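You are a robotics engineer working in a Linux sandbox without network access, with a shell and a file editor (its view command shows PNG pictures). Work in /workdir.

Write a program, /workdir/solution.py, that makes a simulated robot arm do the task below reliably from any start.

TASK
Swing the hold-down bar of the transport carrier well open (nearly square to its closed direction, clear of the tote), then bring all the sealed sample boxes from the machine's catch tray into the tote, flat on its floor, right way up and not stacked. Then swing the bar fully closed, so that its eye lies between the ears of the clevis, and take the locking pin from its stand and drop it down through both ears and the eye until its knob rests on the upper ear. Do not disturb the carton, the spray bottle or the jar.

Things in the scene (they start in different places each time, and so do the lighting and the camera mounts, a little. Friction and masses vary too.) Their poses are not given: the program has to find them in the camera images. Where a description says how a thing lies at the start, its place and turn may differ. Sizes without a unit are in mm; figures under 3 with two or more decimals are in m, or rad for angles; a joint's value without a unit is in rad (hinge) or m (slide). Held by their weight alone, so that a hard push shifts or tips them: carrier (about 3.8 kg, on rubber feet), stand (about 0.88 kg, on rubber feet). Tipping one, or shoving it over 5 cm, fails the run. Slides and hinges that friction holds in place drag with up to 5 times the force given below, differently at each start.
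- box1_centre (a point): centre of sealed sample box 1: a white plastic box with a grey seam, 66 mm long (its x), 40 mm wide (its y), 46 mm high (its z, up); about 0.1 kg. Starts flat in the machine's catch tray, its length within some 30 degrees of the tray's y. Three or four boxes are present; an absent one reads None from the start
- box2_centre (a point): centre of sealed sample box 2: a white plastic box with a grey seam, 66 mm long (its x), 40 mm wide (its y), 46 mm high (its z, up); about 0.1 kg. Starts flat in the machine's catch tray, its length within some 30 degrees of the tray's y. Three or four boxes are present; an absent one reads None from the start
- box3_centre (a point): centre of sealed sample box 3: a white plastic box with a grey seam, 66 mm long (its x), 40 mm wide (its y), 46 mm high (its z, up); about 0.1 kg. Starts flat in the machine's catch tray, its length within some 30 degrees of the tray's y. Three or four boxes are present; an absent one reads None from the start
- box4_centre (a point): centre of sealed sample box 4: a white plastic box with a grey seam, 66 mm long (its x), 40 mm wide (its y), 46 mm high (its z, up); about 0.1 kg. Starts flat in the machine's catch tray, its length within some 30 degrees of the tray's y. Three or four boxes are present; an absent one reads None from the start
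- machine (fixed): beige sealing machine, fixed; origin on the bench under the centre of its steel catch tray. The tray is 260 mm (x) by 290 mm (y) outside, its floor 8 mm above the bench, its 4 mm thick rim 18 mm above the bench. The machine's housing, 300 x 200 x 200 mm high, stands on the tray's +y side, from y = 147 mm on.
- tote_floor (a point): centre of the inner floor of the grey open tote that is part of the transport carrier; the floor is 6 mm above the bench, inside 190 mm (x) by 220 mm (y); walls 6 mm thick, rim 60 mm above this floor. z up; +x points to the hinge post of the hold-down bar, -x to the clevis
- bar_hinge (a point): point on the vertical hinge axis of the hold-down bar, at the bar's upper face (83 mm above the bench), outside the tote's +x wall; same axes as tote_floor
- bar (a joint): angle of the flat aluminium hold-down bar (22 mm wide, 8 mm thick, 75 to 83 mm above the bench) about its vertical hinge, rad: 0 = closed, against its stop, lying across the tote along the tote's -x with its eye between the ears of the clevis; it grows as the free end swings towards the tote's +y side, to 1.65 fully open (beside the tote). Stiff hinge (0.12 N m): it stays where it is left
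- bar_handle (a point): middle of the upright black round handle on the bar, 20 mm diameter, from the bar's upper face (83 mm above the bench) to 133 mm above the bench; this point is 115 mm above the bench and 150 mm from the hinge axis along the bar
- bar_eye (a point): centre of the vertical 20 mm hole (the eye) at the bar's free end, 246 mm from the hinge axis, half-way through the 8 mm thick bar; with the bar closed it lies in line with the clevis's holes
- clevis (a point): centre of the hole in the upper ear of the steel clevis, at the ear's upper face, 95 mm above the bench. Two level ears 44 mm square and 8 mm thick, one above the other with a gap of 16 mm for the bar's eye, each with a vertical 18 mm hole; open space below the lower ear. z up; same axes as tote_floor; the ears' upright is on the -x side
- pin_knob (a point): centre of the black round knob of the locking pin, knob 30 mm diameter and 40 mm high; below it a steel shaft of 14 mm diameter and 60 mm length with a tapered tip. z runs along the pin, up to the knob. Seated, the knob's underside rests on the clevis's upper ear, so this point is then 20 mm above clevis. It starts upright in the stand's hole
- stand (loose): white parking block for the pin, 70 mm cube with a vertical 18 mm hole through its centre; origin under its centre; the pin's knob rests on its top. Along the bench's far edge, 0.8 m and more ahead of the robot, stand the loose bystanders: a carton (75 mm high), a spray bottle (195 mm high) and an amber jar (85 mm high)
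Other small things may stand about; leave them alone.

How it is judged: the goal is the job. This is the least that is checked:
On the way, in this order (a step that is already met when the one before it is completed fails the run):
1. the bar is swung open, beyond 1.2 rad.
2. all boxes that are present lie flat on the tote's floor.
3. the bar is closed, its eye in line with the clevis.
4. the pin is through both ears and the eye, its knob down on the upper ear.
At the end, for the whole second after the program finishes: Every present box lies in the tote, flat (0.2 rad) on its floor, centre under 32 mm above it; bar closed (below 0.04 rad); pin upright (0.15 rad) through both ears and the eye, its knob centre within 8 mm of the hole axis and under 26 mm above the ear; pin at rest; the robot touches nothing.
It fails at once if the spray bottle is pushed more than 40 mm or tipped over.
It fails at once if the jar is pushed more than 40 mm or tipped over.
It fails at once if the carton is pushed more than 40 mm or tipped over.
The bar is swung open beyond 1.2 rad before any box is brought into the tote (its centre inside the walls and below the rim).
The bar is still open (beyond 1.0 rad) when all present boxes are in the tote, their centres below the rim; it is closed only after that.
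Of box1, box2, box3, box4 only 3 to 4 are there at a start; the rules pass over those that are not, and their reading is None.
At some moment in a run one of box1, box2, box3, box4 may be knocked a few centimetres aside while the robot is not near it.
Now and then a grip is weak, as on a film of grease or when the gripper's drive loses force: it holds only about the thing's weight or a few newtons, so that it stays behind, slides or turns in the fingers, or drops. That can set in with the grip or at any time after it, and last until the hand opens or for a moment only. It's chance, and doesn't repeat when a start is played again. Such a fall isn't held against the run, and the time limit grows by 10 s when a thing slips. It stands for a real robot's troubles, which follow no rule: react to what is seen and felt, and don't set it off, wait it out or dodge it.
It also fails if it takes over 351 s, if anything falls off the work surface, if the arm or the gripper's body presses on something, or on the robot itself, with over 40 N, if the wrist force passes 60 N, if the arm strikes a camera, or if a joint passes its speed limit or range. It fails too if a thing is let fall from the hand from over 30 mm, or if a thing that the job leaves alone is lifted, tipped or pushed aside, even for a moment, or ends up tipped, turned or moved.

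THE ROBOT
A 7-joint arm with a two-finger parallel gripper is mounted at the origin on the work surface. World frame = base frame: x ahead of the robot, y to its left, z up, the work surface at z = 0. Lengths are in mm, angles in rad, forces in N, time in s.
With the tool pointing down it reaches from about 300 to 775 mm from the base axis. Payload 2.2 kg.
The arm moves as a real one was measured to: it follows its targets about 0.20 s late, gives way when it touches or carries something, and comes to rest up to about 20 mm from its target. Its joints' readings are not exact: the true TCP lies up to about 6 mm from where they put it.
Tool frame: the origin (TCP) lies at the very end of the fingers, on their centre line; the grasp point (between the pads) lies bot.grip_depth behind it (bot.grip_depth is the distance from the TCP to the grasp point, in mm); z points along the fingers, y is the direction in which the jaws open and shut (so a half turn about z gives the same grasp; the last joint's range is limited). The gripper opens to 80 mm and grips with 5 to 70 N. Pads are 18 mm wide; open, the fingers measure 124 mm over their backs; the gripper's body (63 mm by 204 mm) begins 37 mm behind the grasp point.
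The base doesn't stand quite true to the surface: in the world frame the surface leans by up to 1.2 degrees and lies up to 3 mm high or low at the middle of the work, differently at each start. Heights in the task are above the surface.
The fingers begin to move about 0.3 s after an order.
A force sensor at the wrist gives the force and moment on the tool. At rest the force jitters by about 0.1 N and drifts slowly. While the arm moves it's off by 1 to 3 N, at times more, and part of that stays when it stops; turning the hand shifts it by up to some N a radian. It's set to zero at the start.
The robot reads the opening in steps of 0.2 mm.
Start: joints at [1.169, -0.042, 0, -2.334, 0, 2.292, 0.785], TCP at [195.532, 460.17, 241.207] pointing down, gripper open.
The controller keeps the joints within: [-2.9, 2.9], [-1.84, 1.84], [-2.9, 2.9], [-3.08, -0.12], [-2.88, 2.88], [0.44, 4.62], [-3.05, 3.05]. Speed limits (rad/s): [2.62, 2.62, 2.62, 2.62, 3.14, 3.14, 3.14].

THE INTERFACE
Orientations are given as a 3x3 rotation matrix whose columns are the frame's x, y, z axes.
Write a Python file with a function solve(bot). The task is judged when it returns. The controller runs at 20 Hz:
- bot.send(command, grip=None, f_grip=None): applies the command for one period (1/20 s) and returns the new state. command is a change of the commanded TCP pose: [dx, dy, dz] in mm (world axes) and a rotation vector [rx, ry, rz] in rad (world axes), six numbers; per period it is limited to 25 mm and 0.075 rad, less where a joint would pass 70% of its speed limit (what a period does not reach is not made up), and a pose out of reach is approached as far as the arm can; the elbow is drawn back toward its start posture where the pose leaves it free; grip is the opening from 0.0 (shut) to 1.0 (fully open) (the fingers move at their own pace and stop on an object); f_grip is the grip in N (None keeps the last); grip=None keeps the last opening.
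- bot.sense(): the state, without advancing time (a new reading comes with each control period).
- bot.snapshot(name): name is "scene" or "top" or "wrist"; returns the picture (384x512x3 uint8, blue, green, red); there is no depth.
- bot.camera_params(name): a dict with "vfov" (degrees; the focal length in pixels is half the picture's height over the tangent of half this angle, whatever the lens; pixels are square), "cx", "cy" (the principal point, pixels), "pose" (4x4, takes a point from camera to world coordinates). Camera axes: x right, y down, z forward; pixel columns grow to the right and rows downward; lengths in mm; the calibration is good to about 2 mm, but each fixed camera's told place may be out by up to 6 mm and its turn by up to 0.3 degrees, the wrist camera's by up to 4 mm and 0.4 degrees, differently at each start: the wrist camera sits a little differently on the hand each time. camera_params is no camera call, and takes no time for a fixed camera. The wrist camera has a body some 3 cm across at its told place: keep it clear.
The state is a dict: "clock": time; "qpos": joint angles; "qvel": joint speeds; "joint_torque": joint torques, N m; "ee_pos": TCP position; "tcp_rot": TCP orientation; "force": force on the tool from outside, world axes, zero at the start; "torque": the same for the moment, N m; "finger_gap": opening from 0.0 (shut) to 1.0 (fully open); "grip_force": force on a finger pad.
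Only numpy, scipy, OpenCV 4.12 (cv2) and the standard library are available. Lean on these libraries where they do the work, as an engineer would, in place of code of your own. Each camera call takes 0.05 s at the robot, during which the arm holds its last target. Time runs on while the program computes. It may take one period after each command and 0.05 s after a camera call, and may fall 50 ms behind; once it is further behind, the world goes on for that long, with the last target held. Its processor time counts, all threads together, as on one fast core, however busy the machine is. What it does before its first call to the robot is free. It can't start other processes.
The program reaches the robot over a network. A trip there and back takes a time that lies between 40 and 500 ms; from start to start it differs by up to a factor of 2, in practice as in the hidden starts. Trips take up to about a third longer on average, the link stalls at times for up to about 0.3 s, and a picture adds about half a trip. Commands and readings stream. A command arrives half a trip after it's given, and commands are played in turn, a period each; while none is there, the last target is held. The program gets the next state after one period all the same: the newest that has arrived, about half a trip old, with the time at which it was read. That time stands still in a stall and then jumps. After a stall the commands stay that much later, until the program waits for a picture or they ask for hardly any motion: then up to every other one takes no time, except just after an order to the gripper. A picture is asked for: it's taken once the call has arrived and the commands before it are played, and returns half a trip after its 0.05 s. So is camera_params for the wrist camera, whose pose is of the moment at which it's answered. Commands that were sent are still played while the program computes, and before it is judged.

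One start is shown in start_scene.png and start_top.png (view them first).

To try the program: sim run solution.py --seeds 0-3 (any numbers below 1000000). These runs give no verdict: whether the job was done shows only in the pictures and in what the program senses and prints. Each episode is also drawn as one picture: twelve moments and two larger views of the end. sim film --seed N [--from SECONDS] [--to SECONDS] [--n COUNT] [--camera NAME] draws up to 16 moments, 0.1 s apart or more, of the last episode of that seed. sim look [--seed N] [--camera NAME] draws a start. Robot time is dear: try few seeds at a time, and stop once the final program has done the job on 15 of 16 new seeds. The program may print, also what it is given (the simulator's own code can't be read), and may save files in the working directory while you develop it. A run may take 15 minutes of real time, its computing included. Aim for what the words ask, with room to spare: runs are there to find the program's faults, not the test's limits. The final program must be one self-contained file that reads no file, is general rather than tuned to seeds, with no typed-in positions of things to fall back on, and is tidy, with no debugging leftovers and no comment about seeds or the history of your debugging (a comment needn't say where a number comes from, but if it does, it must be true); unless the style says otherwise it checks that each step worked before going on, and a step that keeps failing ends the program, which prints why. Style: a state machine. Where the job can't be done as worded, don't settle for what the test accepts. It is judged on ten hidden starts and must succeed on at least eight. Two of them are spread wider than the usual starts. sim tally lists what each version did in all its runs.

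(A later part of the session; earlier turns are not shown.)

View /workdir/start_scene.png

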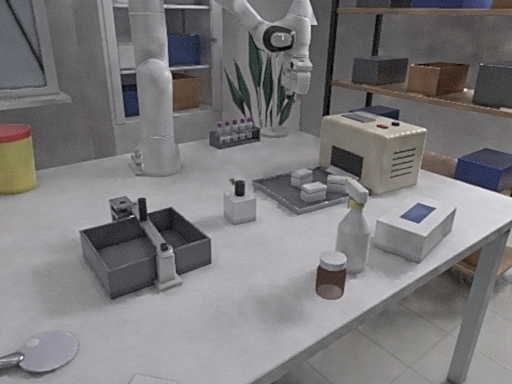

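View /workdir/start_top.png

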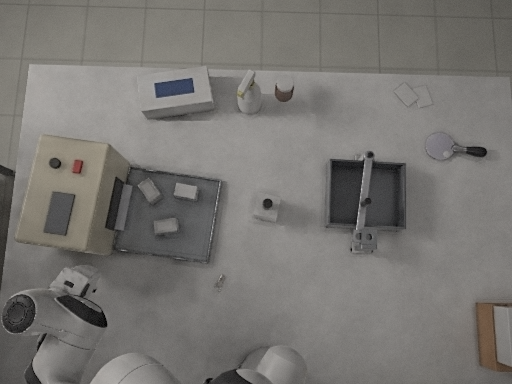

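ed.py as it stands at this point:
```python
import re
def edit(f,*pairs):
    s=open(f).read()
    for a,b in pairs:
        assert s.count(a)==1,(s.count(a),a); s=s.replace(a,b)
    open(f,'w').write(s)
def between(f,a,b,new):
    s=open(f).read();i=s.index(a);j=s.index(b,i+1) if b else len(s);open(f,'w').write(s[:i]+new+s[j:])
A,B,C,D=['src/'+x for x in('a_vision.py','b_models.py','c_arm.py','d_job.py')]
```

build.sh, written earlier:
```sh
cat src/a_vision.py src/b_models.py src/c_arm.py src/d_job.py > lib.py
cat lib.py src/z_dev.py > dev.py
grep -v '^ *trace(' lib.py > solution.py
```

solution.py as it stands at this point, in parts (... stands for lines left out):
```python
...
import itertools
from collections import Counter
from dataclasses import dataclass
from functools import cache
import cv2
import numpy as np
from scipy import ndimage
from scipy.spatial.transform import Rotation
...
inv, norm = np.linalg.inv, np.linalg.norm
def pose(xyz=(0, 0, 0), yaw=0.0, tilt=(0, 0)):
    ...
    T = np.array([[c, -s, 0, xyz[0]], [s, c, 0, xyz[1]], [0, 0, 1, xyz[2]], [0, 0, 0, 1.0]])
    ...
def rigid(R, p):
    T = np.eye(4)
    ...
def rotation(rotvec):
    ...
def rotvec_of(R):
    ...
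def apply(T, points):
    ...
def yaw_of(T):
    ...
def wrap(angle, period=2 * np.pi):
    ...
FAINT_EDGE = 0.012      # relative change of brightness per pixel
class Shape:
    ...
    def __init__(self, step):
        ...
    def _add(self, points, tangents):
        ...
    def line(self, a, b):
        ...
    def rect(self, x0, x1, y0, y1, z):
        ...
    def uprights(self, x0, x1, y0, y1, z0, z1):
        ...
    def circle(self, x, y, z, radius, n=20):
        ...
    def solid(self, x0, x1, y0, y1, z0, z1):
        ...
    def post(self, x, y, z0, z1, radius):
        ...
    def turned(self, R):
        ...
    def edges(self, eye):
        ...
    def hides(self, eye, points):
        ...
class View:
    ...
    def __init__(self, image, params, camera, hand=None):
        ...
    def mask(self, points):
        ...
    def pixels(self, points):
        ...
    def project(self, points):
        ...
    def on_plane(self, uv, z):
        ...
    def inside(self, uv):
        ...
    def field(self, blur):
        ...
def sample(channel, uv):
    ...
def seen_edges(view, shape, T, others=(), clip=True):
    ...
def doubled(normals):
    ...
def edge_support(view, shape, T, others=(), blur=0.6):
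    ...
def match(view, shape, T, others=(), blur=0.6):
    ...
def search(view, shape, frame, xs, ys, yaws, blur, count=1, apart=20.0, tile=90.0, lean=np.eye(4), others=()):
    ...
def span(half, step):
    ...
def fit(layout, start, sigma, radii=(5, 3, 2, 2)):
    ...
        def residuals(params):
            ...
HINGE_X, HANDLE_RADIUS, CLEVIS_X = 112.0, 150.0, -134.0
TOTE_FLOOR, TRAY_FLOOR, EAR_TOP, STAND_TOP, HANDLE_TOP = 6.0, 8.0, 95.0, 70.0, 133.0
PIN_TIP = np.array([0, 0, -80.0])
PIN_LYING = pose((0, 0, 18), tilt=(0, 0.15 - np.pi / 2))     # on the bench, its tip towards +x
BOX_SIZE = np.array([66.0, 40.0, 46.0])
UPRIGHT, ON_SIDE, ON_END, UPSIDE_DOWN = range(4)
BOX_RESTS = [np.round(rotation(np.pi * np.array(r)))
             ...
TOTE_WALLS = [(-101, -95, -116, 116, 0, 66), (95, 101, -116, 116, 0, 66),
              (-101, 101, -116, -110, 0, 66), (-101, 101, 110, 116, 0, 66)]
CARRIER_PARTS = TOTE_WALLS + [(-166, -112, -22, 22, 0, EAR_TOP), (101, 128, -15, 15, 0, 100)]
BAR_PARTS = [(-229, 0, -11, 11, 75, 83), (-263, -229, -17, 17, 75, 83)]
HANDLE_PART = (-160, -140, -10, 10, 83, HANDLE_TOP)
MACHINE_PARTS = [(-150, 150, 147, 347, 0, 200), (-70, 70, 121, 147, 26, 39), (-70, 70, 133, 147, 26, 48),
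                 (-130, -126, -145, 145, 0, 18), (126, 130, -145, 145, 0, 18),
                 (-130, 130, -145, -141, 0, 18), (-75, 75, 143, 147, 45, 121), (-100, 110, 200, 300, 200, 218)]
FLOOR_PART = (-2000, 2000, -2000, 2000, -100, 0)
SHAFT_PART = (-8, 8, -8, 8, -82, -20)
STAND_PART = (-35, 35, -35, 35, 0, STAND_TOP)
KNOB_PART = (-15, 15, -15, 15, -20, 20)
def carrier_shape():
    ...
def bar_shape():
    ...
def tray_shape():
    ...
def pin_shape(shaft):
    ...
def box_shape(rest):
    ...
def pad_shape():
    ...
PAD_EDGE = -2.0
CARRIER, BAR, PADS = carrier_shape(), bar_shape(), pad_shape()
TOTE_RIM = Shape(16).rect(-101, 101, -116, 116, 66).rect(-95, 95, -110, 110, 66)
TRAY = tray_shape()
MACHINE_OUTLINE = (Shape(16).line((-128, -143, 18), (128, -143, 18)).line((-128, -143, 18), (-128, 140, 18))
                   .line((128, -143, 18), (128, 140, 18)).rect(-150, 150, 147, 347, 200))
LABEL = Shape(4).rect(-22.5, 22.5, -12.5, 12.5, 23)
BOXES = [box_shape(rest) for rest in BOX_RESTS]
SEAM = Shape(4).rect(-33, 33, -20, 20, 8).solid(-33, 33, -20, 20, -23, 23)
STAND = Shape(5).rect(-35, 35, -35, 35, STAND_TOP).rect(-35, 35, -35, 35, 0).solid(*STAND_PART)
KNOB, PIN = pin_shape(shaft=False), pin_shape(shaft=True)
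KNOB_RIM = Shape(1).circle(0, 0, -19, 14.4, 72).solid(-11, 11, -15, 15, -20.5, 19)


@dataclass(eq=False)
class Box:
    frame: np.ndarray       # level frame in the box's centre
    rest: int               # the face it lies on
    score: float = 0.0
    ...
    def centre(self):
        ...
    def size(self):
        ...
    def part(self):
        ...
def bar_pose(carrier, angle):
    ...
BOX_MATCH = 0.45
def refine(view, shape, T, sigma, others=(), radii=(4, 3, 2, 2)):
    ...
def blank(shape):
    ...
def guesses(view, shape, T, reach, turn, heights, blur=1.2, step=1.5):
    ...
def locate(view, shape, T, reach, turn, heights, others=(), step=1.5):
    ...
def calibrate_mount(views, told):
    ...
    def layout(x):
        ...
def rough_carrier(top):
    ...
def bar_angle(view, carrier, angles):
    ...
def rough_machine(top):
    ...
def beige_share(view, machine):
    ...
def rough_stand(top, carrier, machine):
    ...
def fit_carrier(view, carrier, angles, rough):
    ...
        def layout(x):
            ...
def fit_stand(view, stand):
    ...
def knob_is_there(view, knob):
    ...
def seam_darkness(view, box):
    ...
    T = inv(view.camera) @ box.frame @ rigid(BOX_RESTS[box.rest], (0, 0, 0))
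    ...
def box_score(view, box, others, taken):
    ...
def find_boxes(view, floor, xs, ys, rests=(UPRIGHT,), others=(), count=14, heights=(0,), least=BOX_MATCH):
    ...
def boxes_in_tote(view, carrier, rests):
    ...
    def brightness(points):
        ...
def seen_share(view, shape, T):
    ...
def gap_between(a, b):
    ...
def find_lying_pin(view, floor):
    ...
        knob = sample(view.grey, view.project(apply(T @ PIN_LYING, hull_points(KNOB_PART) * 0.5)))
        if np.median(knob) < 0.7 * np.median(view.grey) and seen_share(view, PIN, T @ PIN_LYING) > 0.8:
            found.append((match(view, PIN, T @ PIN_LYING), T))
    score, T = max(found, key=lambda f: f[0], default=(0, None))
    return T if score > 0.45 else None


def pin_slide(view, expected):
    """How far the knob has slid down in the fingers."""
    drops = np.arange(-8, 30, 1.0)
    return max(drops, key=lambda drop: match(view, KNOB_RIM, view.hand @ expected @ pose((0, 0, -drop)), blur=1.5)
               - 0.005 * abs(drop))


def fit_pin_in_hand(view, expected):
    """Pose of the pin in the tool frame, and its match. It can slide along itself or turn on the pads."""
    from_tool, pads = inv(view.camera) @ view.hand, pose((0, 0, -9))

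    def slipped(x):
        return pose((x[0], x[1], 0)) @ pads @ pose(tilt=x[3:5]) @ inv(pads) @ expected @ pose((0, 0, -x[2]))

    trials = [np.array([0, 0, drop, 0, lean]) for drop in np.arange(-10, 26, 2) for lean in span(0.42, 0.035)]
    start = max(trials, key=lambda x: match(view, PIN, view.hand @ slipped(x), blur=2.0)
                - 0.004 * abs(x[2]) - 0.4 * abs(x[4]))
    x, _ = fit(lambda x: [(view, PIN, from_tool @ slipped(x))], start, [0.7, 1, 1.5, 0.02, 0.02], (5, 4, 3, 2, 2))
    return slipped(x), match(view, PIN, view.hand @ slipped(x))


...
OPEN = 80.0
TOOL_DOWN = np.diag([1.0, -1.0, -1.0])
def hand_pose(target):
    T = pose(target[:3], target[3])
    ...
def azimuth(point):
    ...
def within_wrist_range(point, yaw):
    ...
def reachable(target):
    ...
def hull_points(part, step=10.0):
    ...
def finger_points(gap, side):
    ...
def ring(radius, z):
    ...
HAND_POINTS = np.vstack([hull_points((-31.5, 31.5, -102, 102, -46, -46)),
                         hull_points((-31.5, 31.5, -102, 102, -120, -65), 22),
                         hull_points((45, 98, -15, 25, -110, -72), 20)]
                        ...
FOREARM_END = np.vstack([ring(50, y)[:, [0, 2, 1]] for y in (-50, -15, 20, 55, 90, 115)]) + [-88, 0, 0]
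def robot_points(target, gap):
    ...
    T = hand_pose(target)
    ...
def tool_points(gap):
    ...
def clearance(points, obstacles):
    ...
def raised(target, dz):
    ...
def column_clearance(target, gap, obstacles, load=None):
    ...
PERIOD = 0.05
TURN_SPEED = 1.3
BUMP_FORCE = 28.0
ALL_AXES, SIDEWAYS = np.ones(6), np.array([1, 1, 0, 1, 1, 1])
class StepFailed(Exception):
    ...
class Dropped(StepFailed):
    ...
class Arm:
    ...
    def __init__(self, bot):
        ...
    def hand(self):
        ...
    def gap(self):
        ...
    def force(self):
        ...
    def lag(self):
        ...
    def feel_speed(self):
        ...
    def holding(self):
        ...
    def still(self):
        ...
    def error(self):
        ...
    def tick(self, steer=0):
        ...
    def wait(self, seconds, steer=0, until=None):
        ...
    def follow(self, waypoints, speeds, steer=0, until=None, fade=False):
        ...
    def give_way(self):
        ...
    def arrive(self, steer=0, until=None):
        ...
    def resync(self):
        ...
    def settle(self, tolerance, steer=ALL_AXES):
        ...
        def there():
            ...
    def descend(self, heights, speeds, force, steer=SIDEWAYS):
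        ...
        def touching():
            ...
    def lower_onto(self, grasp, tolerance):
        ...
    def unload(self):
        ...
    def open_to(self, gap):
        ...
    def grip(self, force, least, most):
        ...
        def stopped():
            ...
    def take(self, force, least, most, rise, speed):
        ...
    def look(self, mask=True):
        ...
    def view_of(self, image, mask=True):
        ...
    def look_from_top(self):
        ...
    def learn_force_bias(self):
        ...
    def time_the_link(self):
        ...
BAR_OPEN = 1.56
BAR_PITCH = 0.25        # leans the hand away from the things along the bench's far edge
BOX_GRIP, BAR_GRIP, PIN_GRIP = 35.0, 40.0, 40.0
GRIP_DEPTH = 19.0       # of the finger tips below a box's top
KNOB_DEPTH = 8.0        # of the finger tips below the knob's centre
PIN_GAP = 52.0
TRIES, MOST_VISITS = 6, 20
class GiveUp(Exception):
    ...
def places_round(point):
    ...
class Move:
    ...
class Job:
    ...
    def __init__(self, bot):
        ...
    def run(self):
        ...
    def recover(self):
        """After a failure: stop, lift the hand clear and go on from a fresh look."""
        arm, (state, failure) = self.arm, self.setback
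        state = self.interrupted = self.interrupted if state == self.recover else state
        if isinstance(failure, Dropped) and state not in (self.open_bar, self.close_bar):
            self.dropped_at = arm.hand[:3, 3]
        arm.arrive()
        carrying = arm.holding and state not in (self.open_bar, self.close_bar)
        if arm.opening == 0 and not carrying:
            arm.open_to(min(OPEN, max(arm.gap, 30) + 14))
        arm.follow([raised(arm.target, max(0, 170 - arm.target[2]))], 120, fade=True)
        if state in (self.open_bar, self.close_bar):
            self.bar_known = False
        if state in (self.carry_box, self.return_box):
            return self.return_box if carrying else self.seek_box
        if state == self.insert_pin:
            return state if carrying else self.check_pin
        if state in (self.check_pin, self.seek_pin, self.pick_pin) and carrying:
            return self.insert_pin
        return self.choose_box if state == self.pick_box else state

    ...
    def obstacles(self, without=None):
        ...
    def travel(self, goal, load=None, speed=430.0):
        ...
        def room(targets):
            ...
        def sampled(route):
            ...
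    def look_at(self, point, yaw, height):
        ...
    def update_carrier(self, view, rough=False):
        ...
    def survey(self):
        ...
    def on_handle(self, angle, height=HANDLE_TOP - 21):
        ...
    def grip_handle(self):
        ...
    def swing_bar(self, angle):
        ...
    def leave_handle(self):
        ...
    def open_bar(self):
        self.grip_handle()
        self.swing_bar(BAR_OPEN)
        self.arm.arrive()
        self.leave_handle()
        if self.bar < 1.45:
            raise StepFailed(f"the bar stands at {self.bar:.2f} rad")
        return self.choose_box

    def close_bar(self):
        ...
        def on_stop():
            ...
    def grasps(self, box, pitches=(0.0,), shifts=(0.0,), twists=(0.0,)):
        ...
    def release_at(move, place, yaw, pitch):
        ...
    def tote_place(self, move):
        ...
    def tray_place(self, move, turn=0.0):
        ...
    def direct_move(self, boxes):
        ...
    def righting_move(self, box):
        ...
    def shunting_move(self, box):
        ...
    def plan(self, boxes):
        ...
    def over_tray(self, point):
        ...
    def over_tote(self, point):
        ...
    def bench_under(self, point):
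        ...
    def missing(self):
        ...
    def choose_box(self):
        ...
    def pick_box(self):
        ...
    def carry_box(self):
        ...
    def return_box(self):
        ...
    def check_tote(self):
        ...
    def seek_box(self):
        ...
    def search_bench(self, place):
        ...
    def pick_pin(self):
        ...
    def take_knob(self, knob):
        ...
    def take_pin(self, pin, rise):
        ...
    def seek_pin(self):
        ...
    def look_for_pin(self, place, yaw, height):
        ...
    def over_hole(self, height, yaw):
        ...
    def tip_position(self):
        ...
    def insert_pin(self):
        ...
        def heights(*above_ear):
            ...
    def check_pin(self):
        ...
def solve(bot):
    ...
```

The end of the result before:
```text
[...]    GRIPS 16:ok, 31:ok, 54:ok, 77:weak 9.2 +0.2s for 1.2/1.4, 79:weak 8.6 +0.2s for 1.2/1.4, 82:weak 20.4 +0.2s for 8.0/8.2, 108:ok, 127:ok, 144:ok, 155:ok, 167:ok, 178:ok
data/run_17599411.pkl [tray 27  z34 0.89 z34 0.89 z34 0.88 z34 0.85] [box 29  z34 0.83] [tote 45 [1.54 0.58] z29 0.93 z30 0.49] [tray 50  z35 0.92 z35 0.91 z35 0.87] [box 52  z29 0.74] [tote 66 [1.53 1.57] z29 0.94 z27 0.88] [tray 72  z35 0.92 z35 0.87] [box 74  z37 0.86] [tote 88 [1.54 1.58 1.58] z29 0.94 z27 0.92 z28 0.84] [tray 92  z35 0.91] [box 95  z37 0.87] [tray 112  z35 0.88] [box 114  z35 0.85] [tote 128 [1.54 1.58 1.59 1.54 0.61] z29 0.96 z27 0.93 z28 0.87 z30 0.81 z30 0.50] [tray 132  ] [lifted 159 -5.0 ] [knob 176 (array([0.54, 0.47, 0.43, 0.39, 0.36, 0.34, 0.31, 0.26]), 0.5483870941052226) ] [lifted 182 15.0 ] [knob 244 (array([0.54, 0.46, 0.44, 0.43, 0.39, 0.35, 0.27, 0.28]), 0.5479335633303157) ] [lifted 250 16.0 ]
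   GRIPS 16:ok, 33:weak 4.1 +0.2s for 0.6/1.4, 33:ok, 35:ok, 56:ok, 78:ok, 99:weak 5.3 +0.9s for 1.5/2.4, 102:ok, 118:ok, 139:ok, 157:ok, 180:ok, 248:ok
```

```bash
cd /workdir; cat > e6.py <<'E'
from ed import *
between(B,"def pin_slide","def fit_pin_in_hand",'''def pin_slide(view, expected):
    """How far the knob has slid down in the fingers, from where its black lower rim shows."""
    arc = np.c_[np.cos(span(0.9, 0.1)), np.sin(span(0.9, 0.1))]

    def contrast(drop):
        inner, outer = (sample(view.grey, view.project(apply(
            view.hand @ expected, np.c_[radius * arc, np.full(len(arc), -19 - drop)]))) for radius in (13, 16))
        return np.log((outer + 5) / (inner + 5)).mean()

    return max(np.arange(-8, 30), key=contrast)


''')
edit(B,("KNOB_RIM = Shape(1).circle(0, 0, -19, 14.4, 72).solid(-11, 11, -15, 15, -20.5, 19)\n",""))
E
python3 e6.py; sh build.sh; OMP_NUM_THREADS=1 python3 t7.py data/run_17[45]*.pkl | grep -o '\[lifted[^]]*' | paste -sd' '
cat > src/x_boxes.py <<'E'

_cb=Job.choose_box;_st={'n':0}
def _lay(self):
    _st['n']+=1
    nxt=_cb(self)
    if _st['n'] in(1,2):
        for box in [b for b in self.loose if b.rest==0]:
            for m in self.grasps(box,pitches=(-0.6,0.8)):
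                if m.merit>6 and (m.width>50)==(_st['n']==1) and self.tray_place(m,-np.sign(m.grasp[4])*1.4):
                    self.move=m;print('TEST lay over',m.width);return self.pick_box
    return nxt
_lay.__name__='choose_box';Job.choose_box=_lay
Job.close_bar=lambda self:None
E
cat > src/x_pin.py <<'E'

_ip=Job.insert_pin;_st={'n':0}
def _top(self):
    _st['n']+=1
    if _st['n']>1: return _ip(self)
    arm=self.arm;p=(self.stand[:3,3]+apply(self.carrier,[-190,0,0]))/2+[-40,0,0];p[2]=self.carrier[2,3]
    yaw=np.random.default_rng(int(abs(p[0]))).uniform(-1,2)
    self.travel(np.r_[p+[0,0,120],yaw,0.25],apply(self.pin_in_hand,hull_points(SHAFT_PART)),200)
    arm.descend([p[2]+60],[30],3);arm.unload();arm.wait(.5);arm.open_to(80);arm.wait(1)
    raise Dropped('TEST')
_top.__name__='insert_pin';Job.insert_pin=_top
def _skip(self): return self.close_bar
Job.open_bar=_skip
E
cat lib.py src/x_boxes.py src/z_dev.py > devb.py; cat lib.py src/x_pin.py src/z_dev.py > devp.py
(sim run devb.py --seeds 10 > outb.txt; sim run devp.py --seeds 3,11 > outp.txt); grep -hv ' carrier \| s  [cp]' outb.txt outp.txt | cut -c1-220
```

```text
[lifted 153 8  [lifted 146 7  [lifted 158 7  [lifted 169 7  [lifted 180 8  [lifted 159 -6  [lifted 182 -2  [lifted 250 -1 
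seed 10: ran (174.1 s, 14.43 s of it while the program computed)
  peaks (forces smoothed over 0.04 s; joint_speed as a share of its limit): {'wrist_N': 12.59, 'joint_speed': 0.58}
  printed:
       0.1 s  survey
          .1.6 top [ 566.6 -156.8   -3.1] y0.102 | 0.300 | [527.8 329.9   4.3] y0.051 | [449.1  84.5   0. ] y0.500
          .7.9 mount [ 77.6   7.5 -92.3] y1.571 | [ 81.6   9.4 -92.5] y1.571
       7.9 s  open_bar
          .24.7 tray [539.3 325.    3.1] y0.062 | B0[587.  280.8  34.2] y1.37 s0.96 B0[497.  255.2  34.1] y1.88 s0.87 B0[515.3 370.4  34.1] y1.24 s0.82
          .24.7 plan [497.04 255.17  38.06  -1.26   0.  ] | [ 624.12 -197.47   34.71    0.12    0.  ] | 40.000 | True | 12.952
    TEST lay over 66.0
          .27.5 box B0[587.  280.8  34.2] y1.37 s0.96 | B0[582.4 279.7  34.4] y1.36 s0.75
          .40.6 set down True | 2.720 | [-1.35 -1.15  5.05] | [ -0.15  -0.82 -10.71  -0.01  -0.01  -0.  ] | 65.396
          .47.5 tray [539.1 325.8   0.9] y0.065 | B0[495.8 254.7  32. ] y1.88 s0.84 B0[514.1 370.8  32. ] y1.23 s0.80 B0[613.1 290.   31.9] y0.87 s0.64
          .47.5 plan [613.05 289.96  35.9    0.87   0.  ] | [ 624.12 -197.47   34.71    0.12    0.  ] | 40.000 | True | 13.357
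    TEST lay over 40.0
          .53.5 box B0[495.8 254.7  32. ] y1.88 s0.84 | B0[490.8 257.5  32.3] y1.88 s0.76
          .65.9 set down True | -0.290 | [-1.66 -0.8   5.13] | [ 5.32  2.83  0.66 -0.01 -0.01 -0.  ] | 39.523
          .71.8 tray [537.7 325.1   0.3] y0.063 | B1[618.6 283.8  28.4] y0.87 s0.88 B0[512.6 370.2  31.4] y1.23 s0.78 B2[478.4 270.3  41.2] y-3.12 s0.71
          .71.8 plan [509.84 362.31  35.41   1.23   0.  ] | [ 615.78 -198.5    34.71    0.12    0.  ] | 40.000 | True | 2.930
          .75.4 resync [ -7.06  -6.76 -16.82] | [-0.08  0.   -0.05]
          .75.4 box B0[512.6 370.2  31.4] y1.23 s0.78 | B0[510.6 372.   33.7] y1.24 s0.87
          .88.4 set down False | -5.320 | [ 0.21  0.05 -0.65] | [-0.94  0.38 -2.68  0.    0.   -0.  ] | 39.523
          .91.4 tote [ 571.1 -160.8    0.8] y0.113 | B0[ 627.4 -200.8   29.3] y0.13 s0.93
          .96.6 tray [539.8 325.2   0.9] y0.066 | B1[620.4 284.   29. ] y0.86 s0.88 B2[483.1 271.5  41.9] y-3.05 s0.75
          .96.6 plan [615.5  288.22  30.04   2.43   0.8 ] | [609.24 283.26  28.8   -0.72  -0.6 ] | 66.000 | False | 10.343
          .104.0 box B1[620.4 284.   29. ] y0.86 s0.88
              pick_box failed: the box is not as it was seen before
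     104.0 s  recover
          .110.5 tray [539.  325.8   1.2] y0.065 | B1[619.6 284.6  29.3] y0.87 s0.92 B2[478.6 270.6  42.2] y-3.13 s0.61
          .110.5 plan [614.65 288.74  30.34   2.44   0.8 ] | [608.35 283.76  29.09  -0.72  -0.6 ] | 66.000 | False | 10.436
          .117.8 box B1[619.6 284.6  29.3] y0.87 s0.92 | B3[614.8 283.1  32.1] y0.86 s0.57
              pick_box failed: the box is not as it was seen before
     117.8 s  recover
          .124.2 tray [539.  325.9   1.2] y0.065 | B1[619.6 284.6  29.3] y0.87 s0.91 B2[482.5 272.2  42.2] y-3.04 s0.76
          .124.2 plan [614.72 288.76  30.29   2.44   0.8 ] | [608.38 283.81  29.04  -0.72  -0.6 ] | 66.000 | False | 10.355
          .131.6 box B1[619.6 284.6  29.3] y0.87 s0.91 | B3[614.7 282.9  32.2] y0.86 s0.55
              pick_box failed: the box is not as it was seen before
     131.6 s  recover
          .138.1 tray [539.  325.9   1.1] y0.065 | B1[619.7 284.5  29.3] y0.87 s0.90 B2[482.5 272.2  42.2] y-3.05 s0.76
          .138.1 plan [614.78 288.73  30.26   2.44   0.8 ] | [608.36 283.81  29.02  -0.72  -0.6 ] | 66.000 | False | 10.321
          .145.4 box B1[619.7 284.5  29.3] y0.87 s0.90 | B0[614.7 283.   32.1] y0.86 s0.44
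              pick_box failed: the box is not as it was seen before
     145.4 s  recover
          .151.9 tray [539.1 325.9   1.1] y0.065 | B1[619.6 284.6  29.3] y0.87 s0.90 B2[482.5 272.2  42.2] y-3.05 s0.76
          .151.9 plan [614.7  288.76  30.27   2.44   0.8 ] | [608.42 283.83  29.02  -0.72  -0.6 ] | 66.000 | False | 10.544
          .159.1 box B1[619.6 284.6  29.3] y0.87 s0.90 | B0[614.8 283.1  32.1] y0.86 s0.43
              pick_box failed: the box is not as it was seen before
     159.1 s  recover
          .165.6 tray [539.  325.9   1.2] y0.064 | B1[619.6 284.5  29.3] y0.87 s0.91 B2[482.5 272.2  42.2] y-3.05 s0.76
          .165.6 plan [614.71 288.72  30.29   2.44   0.8 ] | [608.32 283.78  29.03  -0.72  -0.6 ] | 66.000 | False | 10.410
          .172.6 box B1[619.6 284.5  29.3] y0.87 s0.91 | B3[614.8 283.   32.2] y0.86 s0.57
              pick_box failed: the box is not as it was seen before
    Giving up: pick_box failed 6 times.
    saved data/run_17976413.pkl trips [0.1583, 0.14999999999999997, 0.15000000000000002]
seed 10 drawn, picture: /workdir/pics/film_10_10.png
1 run
seed 3: ran (130.47 s, 15.32 s of it while the program computed)
  peaks (forces smoothed over 0.04 s; joint_speed as a share of its limit): {'wrist_N': 9.7, 'joint_speed': 0.7}
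  printed:
       0.1 s  survey
          .1.6 top [ 488.7 -308.2   -1.4] y-0.095 | 0.465 | [500.2 186.1  -5.9] y-0.131 | [441.6 -30.6   0. ] y0.100
          .8.1 mount [ 77.6   7.5 -92.3] y1.571 | [ 78.6   6.7 -89.2] y1.571
       8.1 s  _skip
          .26.4 stand [441.7 -26.8  -2.3] y0.144 | [441.1 -27.   87.6] y0.144 | 0.784 | True
          .34.2 lifted -4
      35.4 s  insert_pin
              insert_pin failed: TEST
      42.5 s  recover
          .45.3 knob [ 354.5 -291.7  110.4] y-0.090 | [-2.5  3.   0. ] | 0.237
          .49.2 stand [449.8 -28.9  10.5] y0.146 | [446.7 -32.2 100.5] y0.146 | 0.102 | False
      49.2 s  seek_pin
          .50.8 lying [ 271.2 -169.8   -4.7] y0.182
          .53.6 lying [ 269.  -167.5   -9.2] y0.117
          .53.6 lying grasp [ 269.01 -167.48    1.78    0.12    0.  ]
              the grip is weak: gripping again
      70.9 s  seek_pin
          .73.0 lying [481.8 145.6   1.8] y-0.229
          .75.8 lying None
              seek_pin failed: the fallen pin is not where it was seen
      75.8 s  recover
      77.5 s  seek_pin
          .78.9 lying [482.1 145.5   2.5] y-0.233
          .81.8 lying None
              seek_pin failed: the fallen pin is not where it was seen
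      81.8 s  recover
      83.5 s  seek_pin
          .85.0 lying None
          .89.7 lying None
          .94.9 lying [477.6 127.1  -3.5] y-0.018
          .98.1 lying [480.4 147.7   1.8] y-0.168
          .98.1 lying grasp [484.9  146.9   14.58  -0.17   0.72]
     108.5 s  insert_pin
          .113.4 resync [-8.89 28.37 -9.51] | [ 0.02 -0.03 -0.05]
          .113.4 pin [-4.  -0.3 -8.3] y0.027 | 0.705 | [-2.   0.  -6.3] y0.008 | [-0.76  0.01 -0.65]
          .118.2 aimed [-0.2  -0.67 11.9 ]
          .122.5 inserted [ -1.98   0.42 -60.53] | [ 0.08 -1.42  0.17]
          .129.0 knob [ 357.8 -293.2  110.2] y-0.091 | [1. 2. 0.] | 0.634
    Done after 129 s.
    saved data/run_18195140.pkl trips [0.15000000000000002, 0.15829999999999997, 0.15839999999999999]
seed 11: ran (135.85 s, 9.73 s of it while the program computed)
  peaks (forces smoothed over 0.04 s; joint_speed as a share of its limit): {'wrist_N': 20.17, 'joint_speed': 0.69}
  printed:
       0.1 s  survey
          .1.5 top [ 462.7 -310.2    0.5] y-0.116 | 0.570 | [382.  361.   -9.7] y0.088 | [496.9  28.7   0. ] y0.400
          .8.1 mount [ 77.6   7.5 -92.3] y1.571 | [ 82.3   6.2 -92.2] y1.571
       8.1 s  _skip
          .26.3 stand [502.5  23.2  -0.9] y0.413 | [502.2  24.5  89. ] y0.413 | 0.714 | True
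          .33.8 lifted -5
      35.0 s  insert_pin
              insert_pin failed: TEST
      42.2 s  recover
          .46.9 knob [ 341.1 -297.5  114.6] y-0.100 | [3.5 0.  0. ] | 0.180
          .50.8 stand [513.5  12.1   7.9] y0.414 | [513.7  14.2  97.9] y0.414 | 0.050 | False
      50.8 s  seek_pin
          .52.5 lying [ 300.5 -139.    -4.8] y-0.140
          .55.5 lying [ 300.8 -134.7   -4.2] y-0.177
          .55.5 lying grasp [ 300.82 -134.68    6.82   -0.18    0.  ]
      68.3 s  seek_pin
          .71.8 lying [361.9 317.1  -1.1] y-0.018
          .74.7 lying [357.7 319.2  -2.8] y-0.032
          .74.7 lying grasp [362.35 319.02   9.97  -0.03   0.72]
              seek_pin failed: the fingers met something on the way down
      80.5 s  recover
      81.9 s  seek_pin
          .86.1 lying [359.5 307.1  -2.2] y0.037
          .90.5 lying [358.1 318.3  -2.9] y-0.003
          .90.5 lying grasp [362.69 318.25   9.83  -0.     0.72]
              the grip is weak: gripping again
     104.9 s  insert_pin
          .110.0 resync [ 10.13  46.97 -30.67] | [ 0.08 -0.05 -0.05]
          .110.0 pin [ -3.6   0.1 -10.7] y0.005 | 0.572 | [-1.5  0.  -7.9] y-0.004 | [-0.66  0.   -0.75]
          .113.8 aimed [-0.48 -0.19  5.96]
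          .115.6 inserted [ 4.15 -6.44 -3.72] | [-1.69  0.56 10.72]
              insert_pin failed: the pin stopped 4 mm into the hole
     116.6 s  recover
     117.3 s  insert_pin
          .118.6 pin [ -3.2   0.1 -10.4] y0.002 | 0.716 | [ -3.6   0.1 -10.7] y0.005 | [-0.69  0.   -0.73]
          .124.7 aimed [ 0.41 -0.27  5.9 ]
          .128.7 inserted [ -0.85  -0.52 -61.69] | [ 0.4  -4.    2.01]
          .134.4 knob [ 334.3 -297.3  111.8] y-0.102 | [ 0.  -0.5 -0. ] | 0.584
    Done after 134 s.
    saved data/run_18214727.pkl trips [0.125, 0.14999999999999997, 0.13330000000000003]
seed 3 drawn, picture: /workdir/pics/film_12_3.png
seed 11 drawn, picture: /workdir/pics/film_12_11.png
2 run
```

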